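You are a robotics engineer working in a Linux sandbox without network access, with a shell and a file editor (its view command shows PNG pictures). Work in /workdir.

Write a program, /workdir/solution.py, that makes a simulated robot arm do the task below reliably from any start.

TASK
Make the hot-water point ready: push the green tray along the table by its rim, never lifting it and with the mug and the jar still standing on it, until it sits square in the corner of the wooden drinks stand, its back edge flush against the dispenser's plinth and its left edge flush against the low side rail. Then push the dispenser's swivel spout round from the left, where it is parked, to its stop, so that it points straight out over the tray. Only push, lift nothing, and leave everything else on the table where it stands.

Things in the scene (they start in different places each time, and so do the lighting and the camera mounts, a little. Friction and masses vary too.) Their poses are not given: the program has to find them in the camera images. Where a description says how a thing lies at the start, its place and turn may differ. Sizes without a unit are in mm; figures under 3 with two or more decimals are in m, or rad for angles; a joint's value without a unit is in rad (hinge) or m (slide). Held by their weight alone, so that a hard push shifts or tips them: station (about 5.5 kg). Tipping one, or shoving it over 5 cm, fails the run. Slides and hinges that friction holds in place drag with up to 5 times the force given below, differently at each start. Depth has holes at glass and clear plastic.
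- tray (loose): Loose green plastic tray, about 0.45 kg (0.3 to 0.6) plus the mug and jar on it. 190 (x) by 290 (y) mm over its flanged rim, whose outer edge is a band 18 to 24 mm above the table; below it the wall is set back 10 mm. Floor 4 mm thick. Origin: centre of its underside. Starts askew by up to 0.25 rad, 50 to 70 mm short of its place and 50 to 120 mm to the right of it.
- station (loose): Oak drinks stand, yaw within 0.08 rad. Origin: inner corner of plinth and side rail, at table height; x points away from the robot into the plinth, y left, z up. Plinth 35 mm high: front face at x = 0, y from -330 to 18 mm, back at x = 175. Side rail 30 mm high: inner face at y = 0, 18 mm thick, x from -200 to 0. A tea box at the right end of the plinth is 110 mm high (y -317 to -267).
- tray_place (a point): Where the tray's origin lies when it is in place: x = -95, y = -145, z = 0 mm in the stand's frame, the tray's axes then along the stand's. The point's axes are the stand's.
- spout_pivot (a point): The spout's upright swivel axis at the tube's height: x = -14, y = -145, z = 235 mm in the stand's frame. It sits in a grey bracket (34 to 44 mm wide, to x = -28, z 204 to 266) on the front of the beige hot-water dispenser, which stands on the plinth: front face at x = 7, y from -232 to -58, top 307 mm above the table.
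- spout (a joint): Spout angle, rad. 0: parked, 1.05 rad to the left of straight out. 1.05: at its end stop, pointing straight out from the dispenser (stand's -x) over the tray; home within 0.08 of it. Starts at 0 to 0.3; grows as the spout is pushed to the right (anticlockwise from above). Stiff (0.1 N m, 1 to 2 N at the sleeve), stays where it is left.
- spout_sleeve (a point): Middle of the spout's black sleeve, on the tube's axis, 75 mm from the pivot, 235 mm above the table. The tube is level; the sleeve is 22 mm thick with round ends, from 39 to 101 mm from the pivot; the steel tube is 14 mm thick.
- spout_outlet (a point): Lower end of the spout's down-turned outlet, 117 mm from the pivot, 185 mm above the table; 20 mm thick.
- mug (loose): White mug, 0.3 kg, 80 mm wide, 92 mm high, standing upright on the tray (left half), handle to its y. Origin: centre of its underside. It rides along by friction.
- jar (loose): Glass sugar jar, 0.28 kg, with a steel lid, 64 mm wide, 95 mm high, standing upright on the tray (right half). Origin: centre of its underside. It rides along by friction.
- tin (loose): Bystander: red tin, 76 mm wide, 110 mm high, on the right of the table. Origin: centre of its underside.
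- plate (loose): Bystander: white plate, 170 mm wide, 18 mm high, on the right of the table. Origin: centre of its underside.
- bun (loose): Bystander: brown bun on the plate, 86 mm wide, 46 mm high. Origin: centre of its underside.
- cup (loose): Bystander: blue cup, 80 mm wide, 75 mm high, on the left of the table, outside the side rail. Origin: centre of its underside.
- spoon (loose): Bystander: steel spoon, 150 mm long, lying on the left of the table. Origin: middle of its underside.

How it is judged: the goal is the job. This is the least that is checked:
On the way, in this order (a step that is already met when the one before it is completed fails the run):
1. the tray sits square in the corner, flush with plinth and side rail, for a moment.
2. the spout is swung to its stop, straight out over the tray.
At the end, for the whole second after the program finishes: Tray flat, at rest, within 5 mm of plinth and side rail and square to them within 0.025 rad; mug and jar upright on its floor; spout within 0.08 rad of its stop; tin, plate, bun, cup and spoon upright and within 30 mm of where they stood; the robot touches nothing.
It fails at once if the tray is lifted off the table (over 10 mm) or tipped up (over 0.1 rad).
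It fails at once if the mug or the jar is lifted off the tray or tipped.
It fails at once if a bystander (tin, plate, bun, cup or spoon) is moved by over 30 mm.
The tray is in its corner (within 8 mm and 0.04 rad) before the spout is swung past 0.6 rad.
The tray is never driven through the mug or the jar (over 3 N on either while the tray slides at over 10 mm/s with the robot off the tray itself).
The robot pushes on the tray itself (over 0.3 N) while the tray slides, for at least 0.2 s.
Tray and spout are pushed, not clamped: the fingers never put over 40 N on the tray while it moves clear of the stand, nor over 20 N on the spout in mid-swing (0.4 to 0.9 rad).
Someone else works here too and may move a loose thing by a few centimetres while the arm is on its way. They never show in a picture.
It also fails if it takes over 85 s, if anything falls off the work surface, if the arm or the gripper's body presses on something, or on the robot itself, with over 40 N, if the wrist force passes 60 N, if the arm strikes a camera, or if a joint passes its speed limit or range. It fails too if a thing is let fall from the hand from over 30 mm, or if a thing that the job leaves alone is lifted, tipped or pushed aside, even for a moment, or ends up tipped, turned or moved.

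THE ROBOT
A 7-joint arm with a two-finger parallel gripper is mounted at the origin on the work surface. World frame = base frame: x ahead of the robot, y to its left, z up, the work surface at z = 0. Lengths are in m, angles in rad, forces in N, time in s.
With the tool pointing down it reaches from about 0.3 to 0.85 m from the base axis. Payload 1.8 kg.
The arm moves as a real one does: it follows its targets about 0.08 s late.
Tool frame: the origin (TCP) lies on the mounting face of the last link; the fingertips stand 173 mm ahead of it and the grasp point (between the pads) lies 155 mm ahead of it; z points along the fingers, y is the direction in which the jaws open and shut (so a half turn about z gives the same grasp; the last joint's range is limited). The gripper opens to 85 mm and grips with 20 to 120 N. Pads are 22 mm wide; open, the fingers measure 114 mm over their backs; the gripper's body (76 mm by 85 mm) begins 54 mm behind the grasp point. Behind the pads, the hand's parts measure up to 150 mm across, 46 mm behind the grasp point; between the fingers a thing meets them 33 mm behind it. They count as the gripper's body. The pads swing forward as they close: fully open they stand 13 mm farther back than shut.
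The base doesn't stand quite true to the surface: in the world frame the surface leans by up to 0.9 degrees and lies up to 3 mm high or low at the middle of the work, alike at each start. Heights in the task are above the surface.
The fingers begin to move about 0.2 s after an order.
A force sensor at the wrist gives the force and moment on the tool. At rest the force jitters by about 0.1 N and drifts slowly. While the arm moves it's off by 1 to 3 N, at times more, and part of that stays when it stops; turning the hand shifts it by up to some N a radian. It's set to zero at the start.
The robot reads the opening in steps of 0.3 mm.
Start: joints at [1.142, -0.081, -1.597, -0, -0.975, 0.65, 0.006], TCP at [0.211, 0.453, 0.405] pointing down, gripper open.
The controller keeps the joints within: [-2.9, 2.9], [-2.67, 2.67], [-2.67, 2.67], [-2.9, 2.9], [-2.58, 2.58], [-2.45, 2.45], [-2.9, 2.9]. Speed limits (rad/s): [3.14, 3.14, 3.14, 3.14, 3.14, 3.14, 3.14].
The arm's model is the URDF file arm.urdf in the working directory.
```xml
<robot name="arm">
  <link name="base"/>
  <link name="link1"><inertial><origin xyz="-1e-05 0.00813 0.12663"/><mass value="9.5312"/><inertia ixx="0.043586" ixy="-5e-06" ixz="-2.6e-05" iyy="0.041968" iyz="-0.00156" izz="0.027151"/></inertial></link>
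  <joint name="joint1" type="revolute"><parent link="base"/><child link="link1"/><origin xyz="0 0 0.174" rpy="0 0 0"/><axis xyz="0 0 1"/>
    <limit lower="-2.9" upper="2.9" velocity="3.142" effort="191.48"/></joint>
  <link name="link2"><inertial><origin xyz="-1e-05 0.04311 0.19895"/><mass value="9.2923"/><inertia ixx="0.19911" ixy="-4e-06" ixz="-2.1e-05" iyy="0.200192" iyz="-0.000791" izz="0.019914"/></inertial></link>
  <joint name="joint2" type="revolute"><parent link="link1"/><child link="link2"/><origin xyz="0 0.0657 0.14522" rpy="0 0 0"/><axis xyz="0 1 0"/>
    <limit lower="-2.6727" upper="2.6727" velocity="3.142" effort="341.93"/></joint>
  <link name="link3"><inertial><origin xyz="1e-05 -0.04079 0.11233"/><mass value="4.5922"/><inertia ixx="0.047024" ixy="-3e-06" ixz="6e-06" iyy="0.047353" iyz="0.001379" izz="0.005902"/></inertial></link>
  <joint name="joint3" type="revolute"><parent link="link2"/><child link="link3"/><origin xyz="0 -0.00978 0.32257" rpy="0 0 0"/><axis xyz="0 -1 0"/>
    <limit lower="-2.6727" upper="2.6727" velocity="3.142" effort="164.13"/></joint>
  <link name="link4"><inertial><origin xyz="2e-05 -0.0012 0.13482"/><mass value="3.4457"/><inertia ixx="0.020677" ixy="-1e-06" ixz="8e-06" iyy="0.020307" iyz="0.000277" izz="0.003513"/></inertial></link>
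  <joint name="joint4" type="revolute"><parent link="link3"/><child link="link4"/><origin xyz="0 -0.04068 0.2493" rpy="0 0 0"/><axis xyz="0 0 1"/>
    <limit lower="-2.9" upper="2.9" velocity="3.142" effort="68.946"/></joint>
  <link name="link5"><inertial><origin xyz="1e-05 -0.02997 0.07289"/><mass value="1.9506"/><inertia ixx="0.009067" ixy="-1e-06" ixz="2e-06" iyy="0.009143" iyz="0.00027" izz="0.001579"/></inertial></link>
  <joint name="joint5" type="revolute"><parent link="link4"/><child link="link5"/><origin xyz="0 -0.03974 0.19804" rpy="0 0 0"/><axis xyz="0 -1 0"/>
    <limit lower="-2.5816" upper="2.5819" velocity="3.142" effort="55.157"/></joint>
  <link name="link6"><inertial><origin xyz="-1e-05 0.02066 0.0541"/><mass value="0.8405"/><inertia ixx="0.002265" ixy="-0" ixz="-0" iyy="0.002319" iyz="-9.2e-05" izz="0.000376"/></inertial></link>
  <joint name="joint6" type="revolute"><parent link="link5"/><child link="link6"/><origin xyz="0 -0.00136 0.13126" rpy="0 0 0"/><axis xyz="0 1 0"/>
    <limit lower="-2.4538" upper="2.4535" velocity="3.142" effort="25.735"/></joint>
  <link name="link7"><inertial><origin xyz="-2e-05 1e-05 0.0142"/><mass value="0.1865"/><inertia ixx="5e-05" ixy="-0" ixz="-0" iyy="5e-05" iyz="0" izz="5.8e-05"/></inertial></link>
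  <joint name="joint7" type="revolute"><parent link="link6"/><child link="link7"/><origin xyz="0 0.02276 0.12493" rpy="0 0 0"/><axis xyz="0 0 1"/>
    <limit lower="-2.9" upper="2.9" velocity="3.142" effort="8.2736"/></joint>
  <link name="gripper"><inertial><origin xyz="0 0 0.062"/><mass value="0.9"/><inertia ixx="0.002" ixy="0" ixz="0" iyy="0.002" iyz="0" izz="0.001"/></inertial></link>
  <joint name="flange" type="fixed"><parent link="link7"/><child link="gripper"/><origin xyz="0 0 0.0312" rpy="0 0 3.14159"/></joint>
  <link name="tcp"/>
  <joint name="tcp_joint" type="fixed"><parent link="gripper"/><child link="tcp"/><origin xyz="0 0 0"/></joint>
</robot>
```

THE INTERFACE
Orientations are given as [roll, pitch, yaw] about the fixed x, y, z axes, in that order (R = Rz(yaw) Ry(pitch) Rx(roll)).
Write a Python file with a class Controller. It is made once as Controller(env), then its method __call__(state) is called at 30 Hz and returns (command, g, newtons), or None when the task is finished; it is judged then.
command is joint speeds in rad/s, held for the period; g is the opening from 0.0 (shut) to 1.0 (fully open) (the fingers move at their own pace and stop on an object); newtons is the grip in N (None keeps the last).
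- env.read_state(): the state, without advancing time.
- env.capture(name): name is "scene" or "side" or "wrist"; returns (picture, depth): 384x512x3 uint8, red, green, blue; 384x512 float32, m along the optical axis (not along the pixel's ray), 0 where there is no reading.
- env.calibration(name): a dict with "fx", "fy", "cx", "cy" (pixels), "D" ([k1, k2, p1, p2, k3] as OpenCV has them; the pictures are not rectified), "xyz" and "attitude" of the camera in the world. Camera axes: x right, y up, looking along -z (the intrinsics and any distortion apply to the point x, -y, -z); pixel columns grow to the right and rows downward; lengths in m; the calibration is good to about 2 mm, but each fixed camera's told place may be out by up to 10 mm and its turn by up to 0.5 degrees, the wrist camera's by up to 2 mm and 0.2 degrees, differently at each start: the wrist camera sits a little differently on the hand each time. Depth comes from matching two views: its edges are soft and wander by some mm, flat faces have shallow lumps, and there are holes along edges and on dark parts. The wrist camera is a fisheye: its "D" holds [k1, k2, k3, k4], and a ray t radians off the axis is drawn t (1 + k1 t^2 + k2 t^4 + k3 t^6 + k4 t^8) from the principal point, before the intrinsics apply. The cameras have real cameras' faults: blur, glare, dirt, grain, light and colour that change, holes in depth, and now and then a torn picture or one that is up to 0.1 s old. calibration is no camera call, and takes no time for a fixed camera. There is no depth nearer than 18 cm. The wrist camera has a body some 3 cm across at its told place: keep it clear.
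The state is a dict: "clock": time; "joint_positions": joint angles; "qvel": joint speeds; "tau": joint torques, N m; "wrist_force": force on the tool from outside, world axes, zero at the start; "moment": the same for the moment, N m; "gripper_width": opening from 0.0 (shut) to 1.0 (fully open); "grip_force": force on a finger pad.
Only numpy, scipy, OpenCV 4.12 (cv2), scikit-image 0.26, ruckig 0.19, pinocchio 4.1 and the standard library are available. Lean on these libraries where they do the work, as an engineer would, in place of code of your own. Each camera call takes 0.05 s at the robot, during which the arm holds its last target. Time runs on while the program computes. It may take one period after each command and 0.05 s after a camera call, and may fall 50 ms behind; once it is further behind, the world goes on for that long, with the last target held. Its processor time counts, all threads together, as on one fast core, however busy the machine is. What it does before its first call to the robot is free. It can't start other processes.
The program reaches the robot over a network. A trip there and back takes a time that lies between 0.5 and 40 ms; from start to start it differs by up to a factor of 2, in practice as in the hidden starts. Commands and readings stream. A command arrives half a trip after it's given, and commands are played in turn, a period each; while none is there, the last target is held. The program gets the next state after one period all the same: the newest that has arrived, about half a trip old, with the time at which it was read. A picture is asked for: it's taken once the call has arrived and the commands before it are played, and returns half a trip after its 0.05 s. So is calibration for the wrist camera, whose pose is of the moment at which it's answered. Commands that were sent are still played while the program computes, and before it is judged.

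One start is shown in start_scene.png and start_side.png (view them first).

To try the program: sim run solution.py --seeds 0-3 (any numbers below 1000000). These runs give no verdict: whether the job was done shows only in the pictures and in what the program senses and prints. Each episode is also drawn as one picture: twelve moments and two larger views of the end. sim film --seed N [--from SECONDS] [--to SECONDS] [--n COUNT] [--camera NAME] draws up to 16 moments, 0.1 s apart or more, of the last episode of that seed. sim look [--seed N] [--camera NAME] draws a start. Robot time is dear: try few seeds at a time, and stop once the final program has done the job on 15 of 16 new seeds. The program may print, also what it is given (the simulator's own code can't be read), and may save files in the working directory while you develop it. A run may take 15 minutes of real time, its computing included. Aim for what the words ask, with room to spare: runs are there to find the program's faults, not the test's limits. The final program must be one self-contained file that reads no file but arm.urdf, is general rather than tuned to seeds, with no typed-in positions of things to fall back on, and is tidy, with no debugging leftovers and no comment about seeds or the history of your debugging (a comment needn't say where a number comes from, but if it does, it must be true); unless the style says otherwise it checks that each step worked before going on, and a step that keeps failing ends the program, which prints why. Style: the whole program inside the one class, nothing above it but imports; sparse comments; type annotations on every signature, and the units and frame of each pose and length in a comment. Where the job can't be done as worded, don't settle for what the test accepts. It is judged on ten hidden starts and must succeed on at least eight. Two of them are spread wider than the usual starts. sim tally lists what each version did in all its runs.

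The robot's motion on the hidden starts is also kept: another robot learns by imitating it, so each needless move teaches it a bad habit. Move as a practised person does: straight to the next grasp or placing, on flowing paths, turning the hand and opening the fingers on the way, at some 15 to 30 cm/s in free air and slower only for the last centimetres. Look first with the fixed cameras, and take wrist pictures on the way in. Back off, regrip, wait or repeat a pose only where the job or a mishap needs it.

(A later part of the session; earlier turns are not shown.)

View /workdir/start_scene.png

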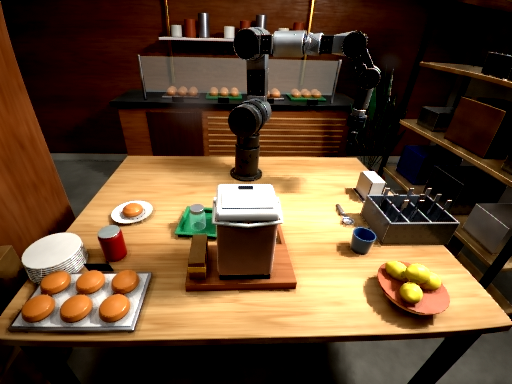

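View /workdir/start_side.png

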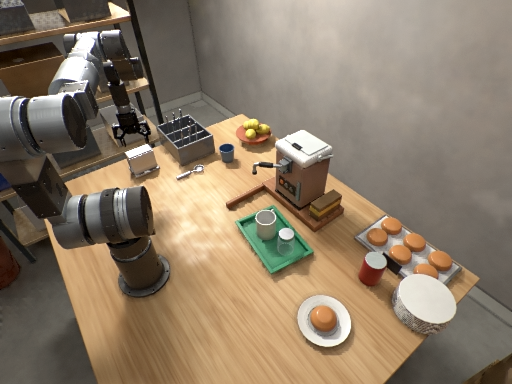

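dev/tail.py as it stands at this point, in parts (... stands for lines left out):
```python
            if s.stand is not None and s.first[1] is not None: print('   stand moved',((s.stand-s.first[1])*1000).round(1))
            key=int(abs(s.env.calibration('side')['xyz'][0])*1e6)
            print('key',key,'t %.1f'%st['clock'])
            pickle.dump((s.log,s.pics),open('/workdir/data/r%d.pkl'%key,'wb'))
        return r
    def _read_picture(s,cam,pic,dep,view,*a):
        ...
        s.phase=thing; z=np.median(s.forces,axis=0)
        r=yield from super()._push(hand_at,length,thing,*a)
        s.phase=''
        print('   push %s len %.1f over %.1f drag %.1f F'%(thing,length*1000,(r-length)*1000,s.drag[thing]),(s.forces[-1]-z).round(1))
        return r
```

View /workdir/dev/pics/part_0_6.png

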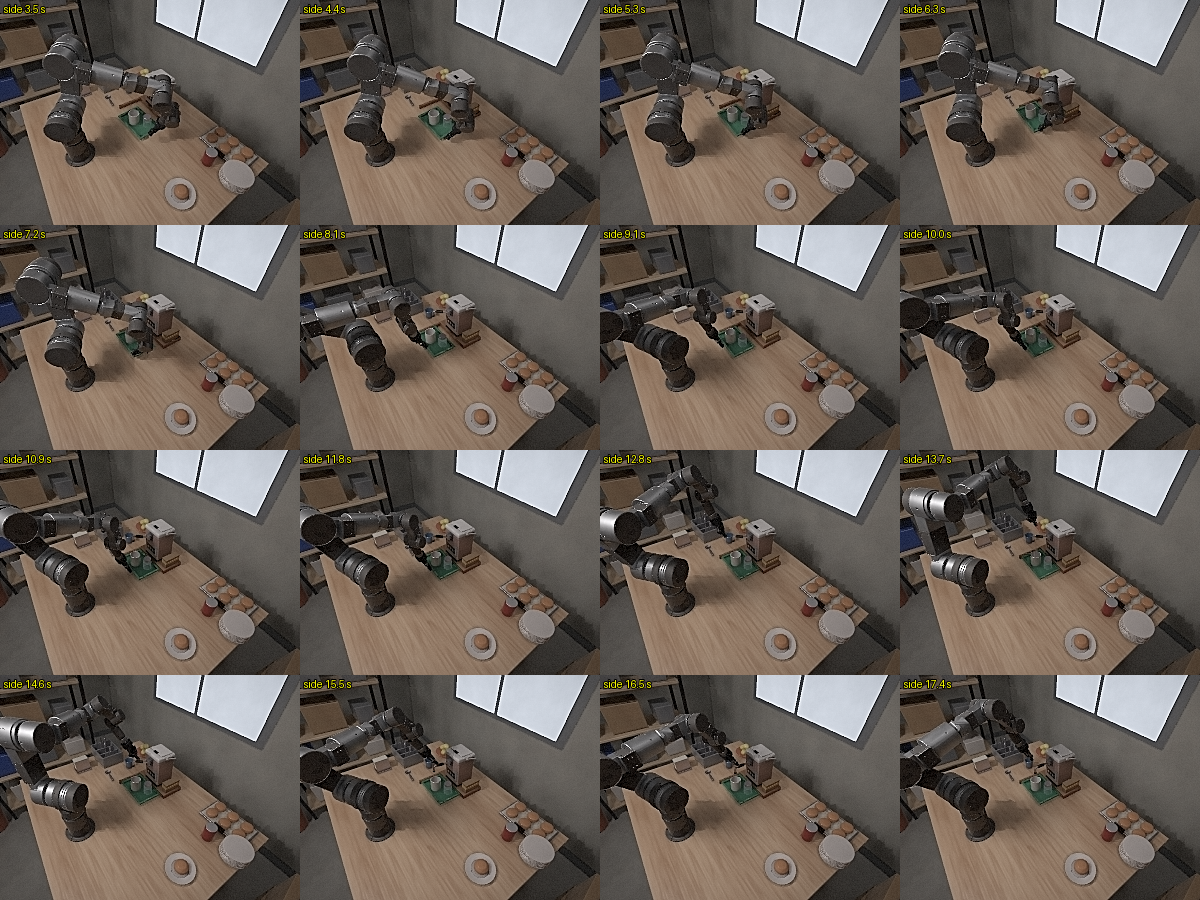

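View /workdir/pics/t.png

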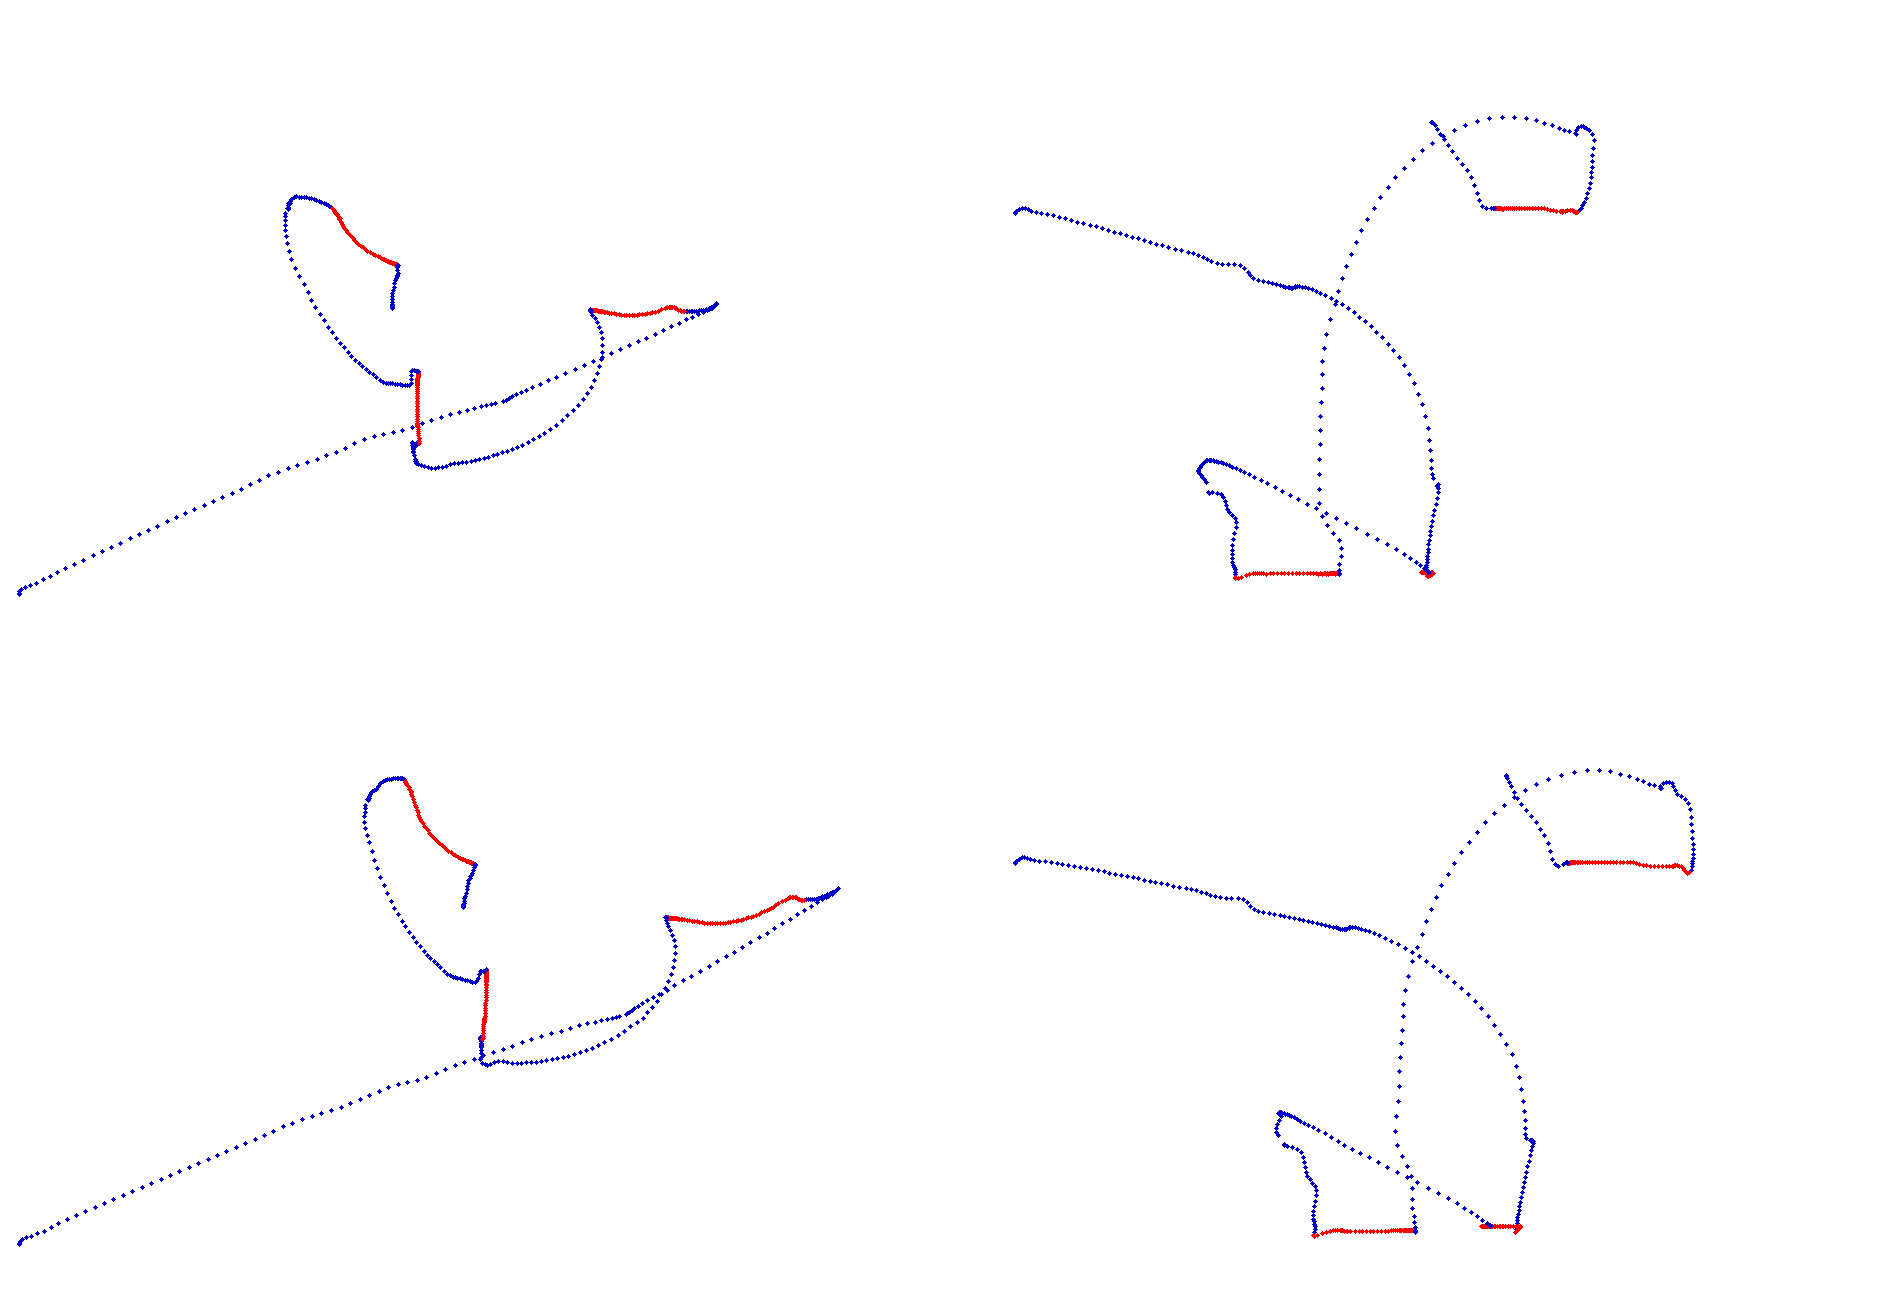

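```bash
cd /workdir; cp solution.py dev/v7.py; cat > solution.py <<'E'
from collections import deque
from collections.abc import Callable, Generator, Iterator
from typing import Any

import cv2
import numpy as np
import pinocchio as pin
import ruckig
from scipy.interpolate import BPoly, CubicHermiteSpline
from scipy.optimize import least_squares
from scipy.spatial.transform import Rotation


class Controller:
    """Pushes the tray to the rail, then to the plinth, then swings the spout to its stop.

    Lengths are in m, angles in rad, forces in N and times in s. A frame is [x, y, yaw] on the
    table. A hand pose is [x, y, z, heading, lean]: the point between the open fingertips, the
    direction that the wrist camera's side of the hand faces, and how far the hand leans back
    from that direction. Frames and hand poses are in the world frame unless a comment names
    another, in which case z is the height above the table. Motions yield joint speeds.
    """

    DT = 1 / 30
    ATTEMPTS = 4
    LAST_START = 58.0  # s; a later attempt couldn't finish in time
    START = np.array([1.142, -0.081, -1.597, 0.0, -0.975, 0.65, 0.006])  # rad, the arm's first joint target
    TIP = 0.160  # m from the TCP along the tool's z, gripper open

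    # Outlines as level rectangles [x, y, half x, half y, height]: m, in each thing's own frame.
    EDGE_HEIGHT = 0.016  # m above the table at which outlines are traced in depth
    TRAY_OUTLINE = np.array([[0, 0, 0.095, 0.145, 0.024], [0, 0, 0.095, 0.145, 0.017]])
    STAND_OUTLINE = np.array([[0.0875, -0.156, 0.0875, 0.174, 0.035], [-0.1, 0.009, 0.1, 0.009, 0.030],
                              [0.0875, -0.156, 0.0875, 0.174, EDGE_HEIGHT], [-0.1, 0.009, 0.1, 0.009, EDGE_HEIGHT]])
    TRAY_HALF = TRAY_OUTLINE[0, 2:4]  # m, tray frame
    TRAY_PLACE = np.array([-0.095, -0.145, 0.0])  # m, m, rad, stand frame
    SEATED = np.array([0.0035, 0.0035, 0.015])  # m, m, rad from the tray's place, stand frame
    PIVOT = np.array([-0.014, -0.145])  # m, stand frame
    SPOUT_HEIGHT, LID_HEIGHT = 0.235, 0.300  # m above the table
    SPOUT_STOP, SPOUT_SLACK = 1.05, 0.05  # rad from parked; rad that it may fall short

    FORWARD, LEFT = 0, 1  # push directions, as axes of the tray frame
    PUSH_HEIGHT, PEEK_HEIGHT = 0.0115, 0.065  # m above the table: pushing, and the last look before it
    PUSH_LEAN = 0.35  # rad; keeps the hand's body off the mug and the jar
    FINGER_REACH = 0.009  # m from a fingertip's middle to the rim that it touches
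    SWING_RADIUS = 0.085  # m from the pivot
    SWING_OFFSET = 0.019  # m from the sleeve's axis to the middle of the shut fingers
    SWING_LEAN = 0.6  # rad; keeps the hand's body off the dispenser
    RUN_UP, END_ZONE, OVERRUN = 0.010, 0.012, 0.020  # m along a push: before it, before its end, past its end

    CRUISE, LOOK_SPEED, PUSH_SPEED, TOUCH_SPEED, CREEP = 0.28, 0.08, 0.07, 0.04, 0.013  # m/s
    PATH_WEIGHT = np.array([1, 1, 1, 0.12, 0.12])  # m of path per m or rad of a hand pose
    BUMP_FORCE, SEAT_FORCE, PUSH_LIMIT = 11.0, 4.0, 18.0  # N: in free air, over the sliding drag, at most

    class Mishap(Exception):
        """A step went wrong."""

    def __init__(self, env: Any) -> None:
        self.env = env
        self.model = pin.buildModelFromUrdf("arm.urdf")
        self.data = self.model.createData()
        self.tcp = self.model.getFrameId("tcp")
        self.state = env.read_state()
        self.rays = {camera: self._pixel_rays(camera) for camera in ("side", "wrist")}

        measured = np.array(self.state["joint_positions"])
        self.mount = self._flange(measured).inverse() * self._camera_pose("wrist")  # m, tool frame
        # Joint speeds add to the arm's first target, and the arm rests a little below that.
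        self.joints = self.START if np.allclose(measured, self.START, atol=0.02) else measured
        flange = self._flange(self.joints)
        across, _, along = flange.rotation.T
        self.pose = np.r_[flange.translation + self.TIP * along,
                          np.arctan2(across[1], across[0]), np.arcsin(across[2])]  # commanded hand pose
        self.velocity = np.zeros(5)  # of that pose, per s
        self.opening = 1.0

        self.bias_normal, self.bias_sum = 0.01 * np.eye(6), np.zeros(6)
        self.forces = deque([np.zeros(3)], maxlen=8)  # N, world axes, less the bias
        self.drag = {"tray": 5.0, "spout": 6.0}  # N, until felt

        self.table = np.zeros(3)  # z = table . [x, y, 1]: m, world frame
        self.tray = self.stand = None  # frames
        self.spout = 0.0  # rad from parked; a swing from parked meets it wherever it is
        self.job = self._run()

    def __call__(self, state: dict) -> tuple[np.ndarray, float, None] | None:
        self.state = state
        try:
            return next(self.job), self.opening, None
        except StopIteration:
            print("Done: the tray is in its corner and the spout is at its stop.")
        except self.Mishap as mishap:
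            print(f"Stopped: {mishap}")
        return None

    # The job

    def _run(self) -> Iterator[np.ndarray]:
        yield from self._look("side", known=False)
        for attempt in range(1, self.ATTEMPTS + 1):
            try:
                if self._tray_fault():
                    yield from self._seat_tray()
                yield from self._go_to_spout()
                yield from self._check(self._tray_fault)
                if self._spout_fault():
                    yield from self._swing_spout()
                    yield from self._check(self._spout_fault)
                    yield from self._check(self._tray_fault)
                return
            except self.Mishap as mishap:
                print(f"Attempt {attempt}: {mishap}")
                yield from self._rise_clear()
                if attempt == self.ATTEMPTS or self.state["clock"] > self.LAST_START:
                    raise

    def _tray_gap(self) -> np.ndarray:
        """What the tray still has to travel: m, m, rad, stand frame."""
        return self.TRAY_PLACE - np.r_[self._into(self.stand, self.tray[:2]), self.tray[2] - self.stand[2]]

    def _tray_fault(self) -> str:
        x, y, yaw = gap = self._tray_gap()
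        # Only a positive gap is a fault, as the stand is in the way of a negative one.
        if np.all(gap < self.SEATED) and np.all(gap > -self.SEATED * [2, 2, 1]):
            return ""
        return f"the tray is {x * 1000:.0f} mm off the plinth, {y * 1000:.0f} mm off the rail and {yaw:.3f} rad askew"

    def _spout_fault(self) -> str:
        short = self.SPOUT_STOP - self.spout
        return f"the spout is {short:.2f} rad short of its stop" if short > self.SPOUT_SLACK else ""

    def _check(self, fault: Callable[[], str]) -> Iterator[np.ndarray]:
        """Give up the attempt if a second picture confirms a fault."""
        if fault():
            yield from self._look_again()
        if fault():
            raise self.Mishap(fault())

    def _seat_tray(self) -> Iterator[np.ndarray]:
        self.opening = 1.0
        # Stand frame: passes in front of the spout, with the rail and the plinth in view.
        overview = [[-0.26, -0.08, 0.19, 1.5, self.PUSH_LEAN], [-0.23, -0.19, 0.19, 1.5, self.PUSH_LEAN]]
        yield from self._glide(self._poses(self.stand, overview), self.LOOK_SPEED)
        yield from self._look("wrist", known=False)

        lead_in = []
        if self._tray_gap()[1] > self.SEATED[1]:
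            yield from self._glide([self._at_rim(self.LEFT, 0.055, 0.17),
                                    self._at_rim(self.LEFT, 0.04, self.PEEK_HEIGHT)], self.LOOK_SPEED)
            yield from self._push_tray(self.LEFT)
            corner = self._poses(self.tray, [[-0.15, -0.21, 0.08, 0.8, self.PUSH_LEAN]])  # tray frame
            lead_in = [self._drawn_back(0.035, 0.0), *corner]
        yield from self._glide([*lead_in, self._at_rim(self.FORWARD, 0.05, 0.10),
                                self._at_rim(self.FORWARD, 0.03, self.PEEK_HEIGHT)], self.LOOK_SPEED)
        yield from self._push_tray(self.FORWARD)

    def _at_rim(self, axis: int, gap: float, height: float, tray: np.ndarray | None = None) -> np.ndarray:
        """Hand pose for a push along `axis`: `gap` m off the rim's middle, `height` m above the table."""
        pose = np.array([0, 0, height, axis * np.pi / 2, self.PUSH_LEAN])  # tray frame
        pose[axis] = -(self.TRAY_HALF[axis] + self.FINGER_REACH + gap)
        return self._poses(self.tray if tray is None else tray, [pose])[0]

    def _push_tray(self, axis: int) -> Iterator[np.ndarray]:
        """Look, come down beside the rim, and push with both open fingers until the tray meets the stand."""
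        yield from self._look("wrist", close=True)
        start, gap = self.tray, self._tray_gap()
        if axis == self.FORWARD and gap[1] > 0.02:
            raise self.Mishap(f"the tray is still {gap[1] * 1000:.0f} mm off the rail")
        length = max(gap[axis], 0.001)  # m
        # m, stand frame: the pads' friction also carries the tray a little the other way, and holds it to the rail.
        if axis == self.FORWARD:
            shift = np.array([length, min(max(gap[1], 0) + 0.003, 0.35 * length)])
        else:
            shift = np.array([np.clip(gap[0] - 0.045, 0, 0.15 * length), length])
        travel = self._out_of(self.stand, shift) - self.stand[:2]  # m, world axes
        turn_length = max(0.7 * length, 0.1 * abs(gap[2]))  # m of the push in which the tray is turned square

        def tray_at(s: float) -> np.ndarray:
            turned = np.sin(np.clip(s / turn_length, 0, 1) * np.pi / 2)
            return start + np.r_[travel * s / length, gap[2] * turned]

        def hand_at(s: float) -> np.ndarray:
            return self._at_rim(axis, 0.0, self.PUSH_HEIGHT, tray_at(s))

        yield from self._ease_into(hand_at)
        self.tray = tray_at((yield from self._push("tray", hand_at, length, 0.0)))

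    def _at_spout(self, angle: float, gap: float = 0.0, out: float = 0.0, up: float = 0.0,
                  lean: float = SWING_LEAN) -> np.ndarray:
        """Hand pose left of the sleeve at spout `angle`: `gap` m off it, `out` m along it, `up` m higher."""
        spout = np.r_[self._out_of(self.stand, self.PIVOT), self.stand[2] + angle - self.SPOUT_STOP]
        pose = [-self.SWING_RADIUS - out, self.SWING_OFFSET + gap, self.SPOUT_HEIGHT - 0.002 + up, 0, lean]  # spout frame
        return self._poses(spout, [pose])[0]

    def _over_spout(self, angle: float) -> np.ndarray:
        """Hand pose from which the wrist camera sees both the spout and the tray."""
        return self._at_spout(angle, gap=0.012, out=0.04, up=0.058, lean=0.45)

    def _go_to_spout(self) -> Iterator[np.ndarray]:
        # Stand frame: rises in front of the spout, then crosses over its tip.
        climb = self._poses(self.stand, [[-0.24, -0.12, 0.26, -0.3, self.PUSH_LEAN], [-0.15, -0.02, 0.33, -0.8, 0.4]])
        path = [self._drawn_back(0.025, 0.0), self._drawn_back(0.05, 0.0), *climb, self._over_spout(0.05)]
        for speeds in self._glide(path, self.LOOK_SPEED):
            if self.pose[2] > self.PEEK_HEIGHT:  # the fingers reach down as they shut
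                self.opening = 0.0
            yield speeds
        yield from self._look("wrist")

    def _swing_spout(self) -> Iterator[np.ndarray]:
        """Push the sleeve round to the stop with the back of a finger, draw away and look."""
        start = max(self.spout, 0.0)  # rad

        def hand_at(s: float) -> np.ndarray:
            return self._at_spout(start + max(s, 0) / self.SWING_RADIUS, gap=max(-s, 0))

        yield from self._ease_into(hand_at)
        reached = yield from self._push("spout", hand_at, (self.SPOUT_STOP - start) * self.SWING_RADIUS, -np.pi / 2)
        self.spout = start + reached / self.SWING_RADIUS
        yield from self._glide([self._at_spout(self.spout, gap=0.02), self._over_spout(self.spout)], 0.0, 0.15)
        yield from self._look("wrist")

    def _drawn_back(self, back: float, up: float) -> np.ndarray:
        """The present hand pose, moved `back` m against its heading and `up` m."""
        return self.pose + [-back * np.cos(self.pose[3]), -back * np.sin(self.pose[3]), up, 0, 0]

    def _rise_clear(self) -> Iterator[np.ndarray]:
        """After a mishap, take back the last of the motion, then go up and in front of the stand."""
        recoil = -2.5 * self.DT * self.velocity
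        for _ in range(3):
            yield self._step(self.pose + recoil)
        self.velocity = np.zeros(5)
        front = self._poses(self.stand, [[-0.25, -0.12, 0.30, 0.4, self.PUSH_LEAN]])[0]  # stand frame
        path = [self._drawn_back(0.03, 0.03), self._drawn_back(0.04, max(0.33 - self.pose[2], 0.03)), front]
        yield from self._glide(path, 0.0, guarded=False)

    # Motion

    @staticmethod
    def _into(frame: np.ndarray, points: np.ndarray) -> np.ndarray:
        """World [x, y] points, m, as seen from `frame`."""
        cos, sin = np.cos(frame[2]), np.sin(frame[2])
        return (points - frame[:2]) @ np.array([[cos, -sin], [sin, cos]])

    @staticmethod
    def _out_of(frame: np.ndarray, points: np.ndarray) -> np.ndarray:
        """[x, y] points of `frame`, m, in the world frame."""
        cos, sin = np.cos(frame[2]), np.sin(frame[2])
        return points @ np.array([[cos, sin], [-sin, cos]]) + frame[:2]

    def _poses(self, frame: np.ndarray, poses: list) -> np.ndarray:
        """Hand poses of `frame`, with z above the table, in the world frame."""
        world = np.array(poses, float)
        world[:, :2] = self._out_of(frame, world[:, :2])
        world[:, 2] += world[:, :2] @ self.table[:2] + self.table[2]
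        world[:, 3] += frame[2]
        return world

    def _flange(self, joints: np.ndarray) -> pin.SE3:
        """The tool frame in the world frame, m."""
        pin.framesForwardKinematics(self.model, self.data, np.asarray(joints))
        return self.data.oMf[self.tcp].copy()

    def _step(self, pose: np.ndarray) -> np.ndarray:
        """Joint speeds, rad/s, that take the hand to `pose` in one period."""
        self.velocity, self.pose = (pose - self.pose) / self.DT, pose
        rotation = Rotation.from_euler("ZYX", [pose[3], -pose[4], np.pi]).as_matrix()
        position = pose[:3] - self.TIP * rotation[:, 2]  # TCP, m, world frame
        # The spare joint keeps the wrist near its start, and the elbow neither folded nor straight.
        comfort = (self.START - self.joints) * [0, 0, 0, 0, 1, 1, 0]
        comfort[2] = 20 * (np.clip(self.joints[2], -2.15, -1.2) - self.joints[2])
        comfort *= 3 * self.DT * np.linalg.norm(self.velocity[:3])
        joints = self.joints
        for drift in (comfort, np.zeros(7)):
            flange = self._flange(joints)
            error = np.r_[position - flange.translation, pin.log3(rotation @ flange.rotation.T)]
            jacobian = pin.computeFrameJacobian(self.model, self.data, joints, self.tcp, pin.LOCAL_WORLD_ALIGNED)
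            inverse = jacobian.T @ np.linalg.inv(jacobian @ jacobian.T + 1e-3 * np.eye(6))
            joints = joints + drift + inverse @ (error - jacobian @ drift)
        joints = np.clip(joints, self.model.lowerPositionLimit + 0.03, self.model.upperPositionLimit - 0.03)
        speeds = (joints - self.joints) / self.DT
        speeds /= max(1.0, np.abs(speeds).max() / 2.5)
        self.joints = self.joints + speeds * self.DT
        return speeds

    def _feel(self, free: bool) -> np.ndarray:
        """Force on the hand: N, world axes. In `free` air it learns the sensor's bias, which turns with the hand."""
        basis = np.c_[self._flange(self.state["joint_positions"]).rotation, np.eye(3)]
        reading = np.asarray(self.state["wrist_force"])
        self.forces.append(reading - basis @ np.linalg.solve(self.bias_normal, self.bias_sum))
        if free and np.linalg.norm(self.forces[-1]) < self.BUMP_FORCE:
            self.bias_normal += basis.T @ basis
            self.bias_sum += basis.T @ reading
        return np.median(list(self.forces)[-3:], axis=0)

    def _guard(self) -> None:
        if np.linalg.norm(self._feel(free=True)) > self.BUMP_FORCE:
            raise self.Mishap("the hand bumped into something")

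    def _glide(self, poses: list | np.ndarray, end_speed: float, top_speed: float = CRUISE,
               guarded: bool = True) -> Iterator[np.ndarray]:
        """Flow along a Bezier curve that is drawn towards the hand `poses` and ends on the last; speeds in m/s."""
        speed = np.linalg.norm(self.velocity * self.PATH_WEIGHT)
        lead = [self.pose + 0.15 * self.velocity] if speed > 0.02 else []
        curve = BPoly(np.array([self.pose, *lead, *poses])[:, None], [0, 1])
        knots = np.linspace(0, 1, 200)
        lengths = np.r_[0, np.cumsum(np.linalg.norm(np.diff(curve(knots), axis=0) * self.PATH_WEIGHT, axis=1))]  # m

        limits, profile = ruckig.InputParameter(1), ruckig.Trajectory(1)
        limits.current_velocity, limits.max_velocity = [speed if lead else 0.0], [top_speed]
        limits.target_position, limits.target_velocity = [lengths[-1]], [end_speed]
        limits.max_acceleration, limits.max_jerk = [0.6], [4.0]
        ruckig.Ruckig(1).calculate(limits, profile)
        time, pace = 0.0, 1.0
        while time < profile.duration - self.DT / 2:
            if guarded and time > 0.3:  # the hand may start in contact
                self._guard()
            time += pace * self.DT
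            speeds = self._step(curve(np.interp(profile.at_time(time)[0][0], lengths, knots)))
            pace = np.clip(pace * 1.9 / max(np.abs(speeds).max(), 1.8), 0.3, 1.0)  # joints stay within some 1.9 rad/s
            yield speeds

    def _ease_into(self, hand_at: Callable[[float], np.ndarray]) -> Iterator[np.ndarray]:
        """Come down to the run-up of the push `hand_at(s)`, s in m, and arrive moving along it."""
        goal = hand_at(-self.RUN_UP)
        velocity = (goal - hand_at(-self.RUN_UP - self.TOUCH_SPEED * self.DT)) / self.DT
        distance = np.linalg.norm((goal - self.pose) * self.PATH_WEIGHT)  # m
        ticks = round(max(0.9, distance / self.LOOK_SPEED) / self.DT)
        curve = BPoly.from_derivatives([0, ticks * self.DT], [[self.pose, self.velocity, np.zeros(5)],
                                                              [goal, velocity, np.zeros(5)]])
        for tick in range(1, ticks + 1):
            self._guard()
            yield self._step(curve(tick * self.DT))

    def _push(self, thing: str, hand_at: Callable[[float], np.ndarray], length: float,
              bearing: float) -> Generator[np.ndarray, None, float]:
        """Follow `hand_at(s)` until `thing` is felt to stop, near s = `length` m, and return that s.

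        The push runs at `bearing` rad from the hand's heading. The hand gives way sideways and
        upright, so that the pads' friction neither wedges the thing nor lifts it.
        """
        zero = np.median(self.forces, axis=0)
        s, speed, drags = -self.RUN_UP, self.TOUCH_SPEED, []
        give = np.zeros(5)  # m, world axes, added to the hand pose
        while s < length + self.OVERRUN:
            axes = np.array([0, 0, self.pose[3] + bearing])
            force = self._feel(free=False) - zero
            resistance, sideways = self._into(axes, -force[:2])
            left = length - s
            if s > 0.008 and left > self.END_ZONE:
                drags.append(resistance)
                if len(drags) > 5:
                    self.drag[thing] = float(np.median(drags))
            seated = left < self.END_ZONE and resistance > self.drag[thing] + self.SEAT_FORCE
            if seated or np.linalg.norm(force) > self.PUSH_LIMIT:
                if left > self.END_ZONE:
                    raise self.Mishap(f"the {thing} is stuck {left * 1000:.0f} mm short")
                self.velocity = np.zeros(5)
                return s

            slip = np.clip(0.003 * (sideways - np.clip(sideways, -3.5, 3.5)), -0.03, 0.03)  # m/s
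            rise = 0.0012 * (force[2] - np.clip(force[2], 0, 2.5))  # m/s
            give[:2] -= self._out_of(axes, np.array([0, slip * self.DT]))
            give[2] = np.clip(give[2] + rise * self.DT, -0.004, 0.002)
            wanted = np.clip(3.5 * (left - 0.002), self.CREEP, self.PUSH_SPEED if s > 0 else self.TOUCH_SPEED)
            speed = min(wanted, speed + 0.2 * self.DT)
            s += speed * self.DT
            yield self._step(hand_at(s) + give)
        raise self.Mishap(f"the {thing} was not felt to stop")

    # Perception

    def _pixel_rays(self, camera: str) -> np.ndarray:
        """Each pixel's ray at 1 m of depth, in the camera's frame."""
        lens = self.env.calibration(camera)
        matrix = np.array([[lens["fx"], 0, lens["cx"]], [0, lens["fy"], lens["cy"]], [0, 0, 1]])
        pixels = np.dstack(np.meshgrid(np.arange(0.0, 513, 8), np.arange(0.0, 385, 8)))
        undistort = cv2.fisheye.undistortPoints if camera == "wrist" else cv2.undistortPoints
        coarse = undistort(pixels.reshape(-1, 1, 2), matrix, np.asarray(lens["D"])).reshape(pixels.shape)
        coarse = np.dstack([coarse * [1, -1], -np.ones(pixels.shape[:2])]).astype(np.float32)
        columns, rows = np.meshgrid(np.arange(512, dtype=np.float32) / 8, np.arange(384, dtype=np.float32) / 8)
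        return cv2.remap(coarse, columns, rows, cv2.INTER_LINEAR)

    def _camera_pose(self, camera: str) -> pin.SE3:
        """The camera's told pose in the world frame, m."""
        told = self.env.calibration(camera)
        return pin.SE3(Rotation.from_euler("xyz", told["attitude"]).as_matrix(), np.array(told["xyz"]))

    def _capture(self, camera: str) -> tuple[np.ndarray, np.ndarray, pin.SE3]:
        """Picture, depth in m, and the camera's pose in the world frame at the start of the exposure."""
        if camera != "wrist":
            return *self.env.capture(camera), self._camera_pose(camera)
        before = self.env.read_state()
        picture, depth = self.env.capture(camera)
        after = self.env.read_state()
        joints_at = CubicHermiteSpline(*([before[key], after[key]] for key in ("clock", "joint_positions", "qvel")))
        return picture, depth, self._flange(joints_at(max(after["clock"] - 0.05, before["clock"]))) * self.mount

    def _look(self, camera: str, close: bool = False, known: bool = True) -> Iterator[np.ndarray]:
        """Update the scene from a picture. A stale one makes a `known` table or stand jump, and is taken again."""
        table, stand = self.table, self.stand
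        seen = self._read_picture(*self._capture(camera), self.rays[camera], close)
        if seen and known:
            rise = (self.table - table) @ np.r_[self.tray[:2], 1]  # m
            seen = abs(rise) < 0.004 and np.linalg.norm(self.stand[:2] - stand[:2]) < 0.007
        if not seen:
            yield from self._look_again(camera, close)

    def _look_again(self, camera: str = "wrist", close: bool = False) -> Iterator[np.ndarray]:
        """Update the scene from a picture taken at rest."""
        for _ in range(self.ATTEMPTS):
            for _ in range(6):
                yield self._step(self.pose)
            if self._read_picture(*self._capture(camera), self.rays[camera], close):
                return
        raise self.Mishap(f"the {camera} camera doesn't show the tray and the stand")

    def _read_picture(self, picture: np.ndarray, depth: np.ndarray, view: pin.SE3, rays: np.ndarray,
                      close: bool) -> bool:
        """Find the table and the tray and, unless the picture is `close`, the stand and the spout."""
        eye, rays = view.translation, cv2.transform(rays, view.rotation)  # m, world frame
        depth = cv2.medianBlur(depth, 3)
        red, green, blue = cv2.split(cv2.GaussianBlur(picture, (3, 3), 0).astype(np.float32))
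        greenish = (green - red > 0.035 * (green + red + 40)) & (green > blue)

        sample = np.s_[::6, ::6]
        bare = (depth[sample] > 0) & ~greenish[sample]
        table = self._fit_table(eye + rays[sample][bare] * depth[sample][bare, None])
        if table is None:
            return False
        normal = np.r_[-table[:2], 1]
        eye_height, climb = float(eye @ normal - table[2]), cv2.transform(rays, normal[None])
        height = np.where(depth > 0, eye_height + climb * depth, np.nan)  # m above the table
        greenish &= ~(np.abs(height - 0.012) > 0.03)
        raised, low = height > self.EDGE_HEIGHT, height <= self.EDGE_HEIGHT

        def points(mask: np.ndarray) -> np.ndarray:
            """The masked pixels' [x, y]: m, world frame."""
            return eye[:2] + rays[mask][:, :2] * depth[mask, None]

        def edge(inside: np.ndarray, outside: np.ndarray, outline: np.ndarray) -> np.ndarray:
            """Where the rays along the masks' border cross each level of `outline`: [x, y], m, world frame."""
            border = (inside & self._grown(outside, 1)) | (outside & self._grown(inside, 1))
            pixels = np.flatnonzero(border & (climb < -0.2))
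            reach = (outline[:, 4, None] - eye_height) / climb.ravel()[pixels]
            return eye[:2] + reach[..., None] * rays.reshape(-1, 3)[pixels, :2]

        tray, stand = self.tray, self.stand
        if tray is None:
            guess = self._guess_frames(points(greenish & (depth > 0)), points(np.abs(height - self.LID_HEIGHT) < 0.015))
            if guess is None:
                return False
            tray, stand = guess
        if not close:
            off_tray = ~self._grown(greenish, 3)
            hits = edge(raised & off_tray, low & off_tray, self.STAND_OUTLINE)
            stand = self._fit_outline(hits, self.STAND_OUTLINE, stand, 0.12)
            if stand is None:
                return False
        # Steps in depth still outline the tray where glare hides its colour.
        steps = edge(raised, low & ~greenish, self.TRAY_OUTLINE)
        steps = steps[:, self._outline_distance(stand, steps[:1], self.STAND_OUTLINE) > 0.006]
        hits = np.hstack([edge(greenish, ~greenish, self.TRAY_OUTLINE), steps])
        tray = self._fit_outline(hits, self.TRAY_OUTLINE, tray, 0.36)
        if tray is None:
            return False

        self.table, self.tray, self.stand = table, tray, stand
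        if not close:
            self._find_spout(points(np.abs(height - self.SPOUT_HEIGHT - 0.004) < 0.012))
        return True

    @staticmethod
    def _grown(mask: np.ndarray, pixels: int) -> np.ndarray:
        cross = cv2.getStructuringElement(cv2.MORPH_CROSS, (3, 3))
        return cv2.dilate(mask.astype(np.uint8), cross, iterations=pixels) > 0

    @staticmethod
    def _fit_table(points: np.ndarray) -> np.ndarray | None:
        """The table's plane among `points`: m, world frame."""
        points = points[(np.abs(points[:, 2]) < 0.04) & (np.hypot(points[:, 0], points[:, 1]) < 0.9)]
        if len(points) < 150:
            return None
        basis = np.c_[points[:, :2], np.ones(len(points))]
        plane = np.array([0, 0, np.median(points[:, 2])])
        for band in (0.012, 0.006, 0.004, 0.003):
            near = np.abs(basis @ plane - points[:, 2]) < band
            plane = np.linalg.lstsq(basis[near], points[near, 2])[0]
        return plane

    def _guess_frames(self, greens: np.ndarray, tops: np.ndarray) -> tuple[np.ndarray, np.ndarray] | None:
        """Rough tray and stand frames from low green points and points at the lid's height: [x, y], m, world frame."""
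        if len(greens) < 100:
            return None
        greens = greens[np.linalg.norm(greens - np.percentile(greens, 50, axis=0), axis=1) < 0.25]
        if len(greens) < 100:
            return None
        middle = np.percentile(greens, [2, 98], axis=0).mean(axis=0)
        lid = tops[(tops[:, 0] > middle[0]) & (np.linalg.norm(tops - middle, axis=1) < 0.45)]
        if len(lid) < 100:
            return None
        corner = [np.percentile(lid[:, 0], 3), np.percentile(lid[:, 1], [3, 97]).mean() - self.PIVOT[1]]
        return np.r_[middle, 0.0], np.r_[corner, 0.0]

    def _outline_distance(self, frame: np.ndarray, hits: np.ndarray, outline: np.ndarray) -> np.ndarray:
        """How far each ray passes outside the thing at `frame`, m; negative inside."""
        excess = np.abs(self._into(frame, hits) - outline[:, None, :2]) - outline[:, None, 2:4]
        return np.maximum(excess[..., 0], excess[..., 1]).min(axis=0)

    def _search_outline(self, hits: np.ndarray, outline: np.ndarray, guess: np.ndarray, turn: float) -> np.ndarray:
        """The frame on a grid round `guess`, turned by up to `turn` rad, at which most rays graze `outline`."""
        shifts = np.linspace(-0.064, 0.064, 17, dtype=np.float32)  # m, the thing's frame
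        half = outline[:, None, 2:4].astype(np.float32)
        best_score, best = -np.inf, guess
        for yaw in np.arange(-turn, turn + 0.01, 0.06):
            turned = guess + [0, 0, yaw]
            local = (self._into(turned, hits) - outline[:, None, :2]).astype(np.float32)
            x, y = (np.abs(local[..., k] - shifts[:, None, None]) - half[..., k] for k in (0, 1))
            scores = np.maximum(0.01 - np.abs(np.maximum(x[:, None], y).min(axis=2)), 0).sum(axis=2)
            scores -= 0.5 * np.hypot(shifts[:, None], shifts)  # a near tie goes to the guess
            if scores.max() > best_score:
                shift = shifts[list(np.unravel_index(scores.argmax(), scores.shape))]
                best_score, best = scores.max(), np.r_[self._out_of(turned, shift), turned[2]]
        return best

    def _fit_outline(self, hits: np.ndarray, outline: np.ndarray, guess: np.ndarray, turn: float) -> np.ndarray | None:
        """The frame near `guess` at which the edge rays `hits` graze `outline`, if enough of them do."""
        hits = hits[:, np.abs(self._outline_distance(guess, hits, outline)) < 0.09]
        hits = np.random.default_rng(0).permutation(hits, axis=1)
        frame = self._search_outline(hits[:, :200], outline, guess, turn)
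        hits = hits[:, np.abs(self._outline_distance(frame, hits, outline)) < 0.015][:, :600]
        if hits.shape[1] < 100:
            return None
        for scale in (0.005, 0.0025):  # m
            fit = least_squares(self._outline_distance, frame, args=(hits, outline), loss="arctan", f_scale=scale,
                                x_scale=[1, 1, 6], ftol=1e-4, max_nfev=10)
            frame = fit.x
        return frame if np.mean(np.abs(fit.fun) < 0.004) > 0.38 else None

    def _find_spout(self, points: np.ndarray) -> None:
        """Update the spout's angle if it is among `points` at its height: [x, y], m, world frame."""
        x, y = (self._into(self.stand, points) - self.PIVOT).T
        on_spout = (x < -0.01) & (np.abs(np.hypot(x, y) - 0.08) < 0.035)
        if on_spout.sum() > 200:
            self.spout = self.SPOUT_STOP - float(np.median(np.arctan2(y, -x)[on_spout]))
E
cat > dev/tail.py <<'E'


import pickle, time
_Base = Controller
class Controller(_Base):
    def __init__(s, env):
        s.log=[]; s.pics=[]; s.phase=''
        super().__init__(env)
    def __call__(s, st):
        r=super().__call__(st)
        s.log.append((st,s.joints.copy(),s.pose.copy(),s.phase,s.forces[-1].copy(),0))
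        if r is None:
            key=int(abs(s.env.calibration('side')['xyz'][0])*1e6)
            print('key',key,'t %.1f'%st['clock'])
            pickle.dump((s.log,s.pics),open('/workdir/data/r%d.pkl'%key,'wb'))
        return r
    def _read_picture(s,pic,dep,view,rays,*a):
        cam='side' if rays is s.rays['side'] else 'wrist'
        pri=(s.tray,s.stand); t=time.process_time()
        ok=super()._read_picture(pic,dep,view,rays,*a); t=time.process_time()-t
        s.pics.append(dict(cam=cam,pic=pic,dep=dep,view=view.homogeneous,a=a,prior=pri,post=(s.tray,s.stand,s.table),ok=ok,t=s.state['clock']))
        f=lambda v:' '.join('%.1f'%x for x in np.array(v)*1000)
        if s.tray is not None: print('%.1f %s %s gap[%s] stand[%s] z%.1f spout %.3f cpu %.2f'%(s.state['clock'],cam,ok,f(s._tray_gap()),f(s.stand),1000*s.table@np.r_[s.tray[:2],1],s.spout,t))
        return ok
    def _push(s,thing,hand_at,length,*a):
        s.phase=thing; z=np.median(s.forces,axis=0)
        try: r=yield from super()._push(thing,hand_at,length,*a)
        finally: s.phase=''
        print('   push %s len %.1f over %.1f drag %.1f F'%(thing,length*1000,(r-length)*1000,s.drag[thing]),(s.forces[-1]-z).round(1))
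        return r
E
cat > dev/t3.py <<'E'
from mock import *
rng=np.random.default_rng(1)
class C(Controller):
    def _find_spout(s,p):
        x,y=(s._into(s.stand,p)-s.PIVOT).T;s.n=int(((x<-.01)&(abs(np.hypot(x,y)-.08)<.035)).sum());super()._find_spout(p)
c=C(Env());bad=0;N=0;ts=[];ns=[];worst=np.zeros(6)
def degrade(p,d,k):
    if k==0:return p,d
    p=cv2.GaussianBlur(p,(0,0),rng.uniform(.3,1.2)).astype(float)*rng.uniform(.88,1.12,3)*rng.uniform(.5,1.5)
    v,u=np.mgrid[:384,:512];w=rng.uniform(0,.75)*np.exp(-((u-rng.uniform(150,400))**2+(v-rng.uniform(80,280))**2)/rng.uniform(20,70)**2/2)[...,None]
    p=p*(1-w)+200*w+rng.normal(0,3,p.shape)
    return np.clip(p,0,255).astype(np.uint8),d
for f in sorted(glob.glob('data/r*')):
    log,pics=pickle.load(open(f,'rb'));row=[]
    for i,p in enumerate(pics):
        if p['cam']=='side' and i:continue
        for k in range(4):
            c.tray,c.stand=p['prior'];close=p['a'][0];c.n=0
            if k and c.tray is not None:
                a=rng.uniform(0,6.3);c.tray=c.tray+[.05*np.cos(a),.05*np.sin(a),rng.uniform(-.2,.2)]
                if not close:a=rng.uniform(0,6.3);c.stand=c.stand+[.04*np.cos(a),.04*np.sin(a),rng.uniform(-.08,.08)]
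            im,d=degrade(p['pic'],p['dep'],k);t=time.process_time()
            ok=c._read_picture(im,d,pin.SE3(p['view']),c.rays[p['cam']],close);ts.append(time.process_time()-t);N+=1
            if k==0:row.append(c.n)
            e=np.r_[c.tray-p['post'][0],c.stand-p['post'][1]]*1000 if ok else np.full(6,999)
            if np.abs(e[[0,1,3,4]]).max()>(2.5 if i else 8) or np.abs(e[[2,5]]).max()>(12 if i else 50):bad+=1;print(f,i,k,ok,e.round(1))
    print(f,'spout pts',row)
print(bad,N,np.percentile(ts,[50,95]))
E
cd dev; OMP_NUM_THREADS=1 timeout 600 python t3.py
```

```text
data/r10274.pkl 2 2 False [999 999 999 999 999 999]
data/r10274.pkl 3 1 False [999 999 999 999 999 999]
data/r10274.pkl spout pts [42, 0, 0, 0, 3074, 3121]
data/r11930.pkl 1 2 True [ -4.6 -28.1  -2.2  -0.   -0.   -0.1]
data/r11930.pkl 3 1 False [999 999 999 999 999 999]
data/r11930.pkl 3 3 True [-72.3  -4.   18.3   0.    0.    0. ]
data/r11930.pkl 4 3 False [999 999 999 999 999 999]
data/r11930.pkl 5 1 False [999 999 999 999 999 999]
data/r11930.pkl spout pts [32, 0, 0, 0, 3129, 3229]
data/r13021.pkl 3 1 False [999 999 999 999 999 999]
data/r13021.pkl 3 2 False [999 999 999 999 999 999]
data/r13021.pkl 4 1 False [999 999 999 999 999 999]
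data/r13021.pkl 5 2 False [999 999 999 999 999 999]
data/r13021.pkl 5 3 True [-1.6 23.5 -2.3  0.   0.  -0. ]
data/r13021.pkl spout pts [42, 0, 0, 0, 0, 3166, 3155]
data/r17255.pkl 0 1 True [-50.7  -7.6   0.6   0.    0.   -0.1]
data/r17255.pkl 3 2 True [-118.4    9.8    9.9    0.     0.     0. ]
data/r17255.pkl spout pts [35, 0, 0, 0, 3388, 3203]
data/r25367.pkl 1 1 False [999 999 999 999 999 999]
data/r25367.pkl 1 2 False [999 999 999 999 999 999]
data/r25367.pkl 2 1 False [999 999 999 999 999 999]
data/r25367.pkl 2 3 False [999 999 999 999 999 999]
data/r25367.pkl 3 2 True [ 30.1  -4.4 -26.5   0.    0.    0. ]
data/r25367.pkl 3 3 True [ -23.3   -3.  -121.7    0.     0.     0. ]
data/r25367.pkl 4 1 True [-6.4  1.1 65.  -0.   0.  -0.5]
data/r25367.pkl 4 3 True [ 28.9 -63.3 -17.1  -0.    0.   -0. ]
data/r25367.pkl spout pts [39, 0, 0, 0, 3179, 3269]
data/r25706.pkl 0 3 True [  7.6 -83.3  16.    0.    0.   -0. ]
data/r25706.pkl 2 3 True [  7.4 -81.8  -5.    0.    0.    0. ]
data/r25706.pkl 5 1 False [999 999 999 999 999 999]
data/r25706.pkl spout pts [44, 0, 0, 0, 3157, 3048]
data/r26875.pkl 0 2 False [999 999 999 999 999 999]
data/r26875.pkl 1 1 False [999 999 999 999 999 999]
data/r26875.pkl 4 2 False [999 999 999 999 999 999]
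data/r26875.pkl 5 1 True [-27.9   0.5   4.4  -0.8  -0.    2.2]
data/r26875.pkl 5 2 True [-52.7   0.8   7.2  -0.   -0.    0. ]
data/r26875.pkl 5 3 False [999 999 999 999 999 999]
data/r26875.pkl spout pts [38, 0, 0, 0, 3174, 3178]
data/r28351.pkl 2 3 True [ 15.   65.6 -25.5   0.    0.    0. ]
data/r28351.pkl 3 1 False [999 999 999 999 999 999]
data/r28351.pkl 3 2 True [ -1.7 -29.1  -0.9   0.    0.    0. ]
data/r28351.pkl 5 1 False [999 999 999 999 999 999]
data/r28351.pkl 5 2 True [  0.   -0.3   1.3 -79.2   5.2  -0.9]
data/r28351.pkl spout pts [41, 0, 0, 0, 3068, 3296]
data/r43804.pkl 0 1 False [999 999 999 999 999 999]
data/r43804.pkl 3 1 False [999 999 999 999 999 999]
data/r43804.pkl 3 2 True [-91.5 -41.5 346.5   0.    0.    0. ]
data/r43804.pkl 4 2 True [ 1.2 27.5 -2.1  0.   0.  -0. ]
data/r43804.pkl 4 3 False [999 999 999 999 999 999]
data/r43804.pkl 5 1 False [999 999 999 999 999 999]
data/r43804.pkl spout pts [34, 0, 0, 0, 3179, 3175]
data/r44813.pkl 1 3 False [999 999 999 999 999 999]
data/r44813.pkl 2 2 True [  15.1 -113.4   59.3    0.     0.     0. ]
data/r44813.pkl 2 3 False [999 999 999 999 999 999]
data/r44813.pkl 3 1 True [-106.2   12.7 -117.8    0.     0.     0. ]
data/r44813.pkl 4 2 False [999 999 999 999 999 999]
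data/r44813.pkl 5 2 True [-17.2   0.4  -3.3  -0.3  -0.    0.5]
data/r44813.pkl spout pts [41, 0, 0, 0, 3174, 3161]
data/r44890.pkl 3 2 True [ 11.   -3.5 -93.1   0.    0.    0. ]
data/r44890.pkl 5 1 False [999 999 999 999 999 999]
data/r44890.pkl spout pts [47, 0, 0, 0, 2901, 3180]
data/r45913.pkl 0 2 True [  5.8  10.5 -81.7   0.1  -0.   -1.2]
data/r45913.pkl 3 3 False [999 999 999 999 999 999]
data/r45913.pkl 4 1 True [-1.2 12.1 -6.7 -0.  -0.   0.1]
data/r45913.pkl 5 1 True [-18.8  -0.9   8.6  -0.1   0.    0.2]
data/r45913.pkl 5 2 False [999 999 999 999 999 999]
data/r45913.pkl spout pts [19, 0, 0, 0, 3128, 3150]
data/r8676.pkl 4 2 True [ 0.5 16.8  0.   0.  -0.   0.5]
data/r8676.pkl 5 1 True [  0.6   0.1   3.6 -37.2   1.8   0.7]
data/r8676.pkl 5 2 False [999 999 999 999 999 999]
data/r8676.pkl spout pts [49, 0, 0, 0, 3122, 3060]
58 316 [0.0568 0.0923]
```

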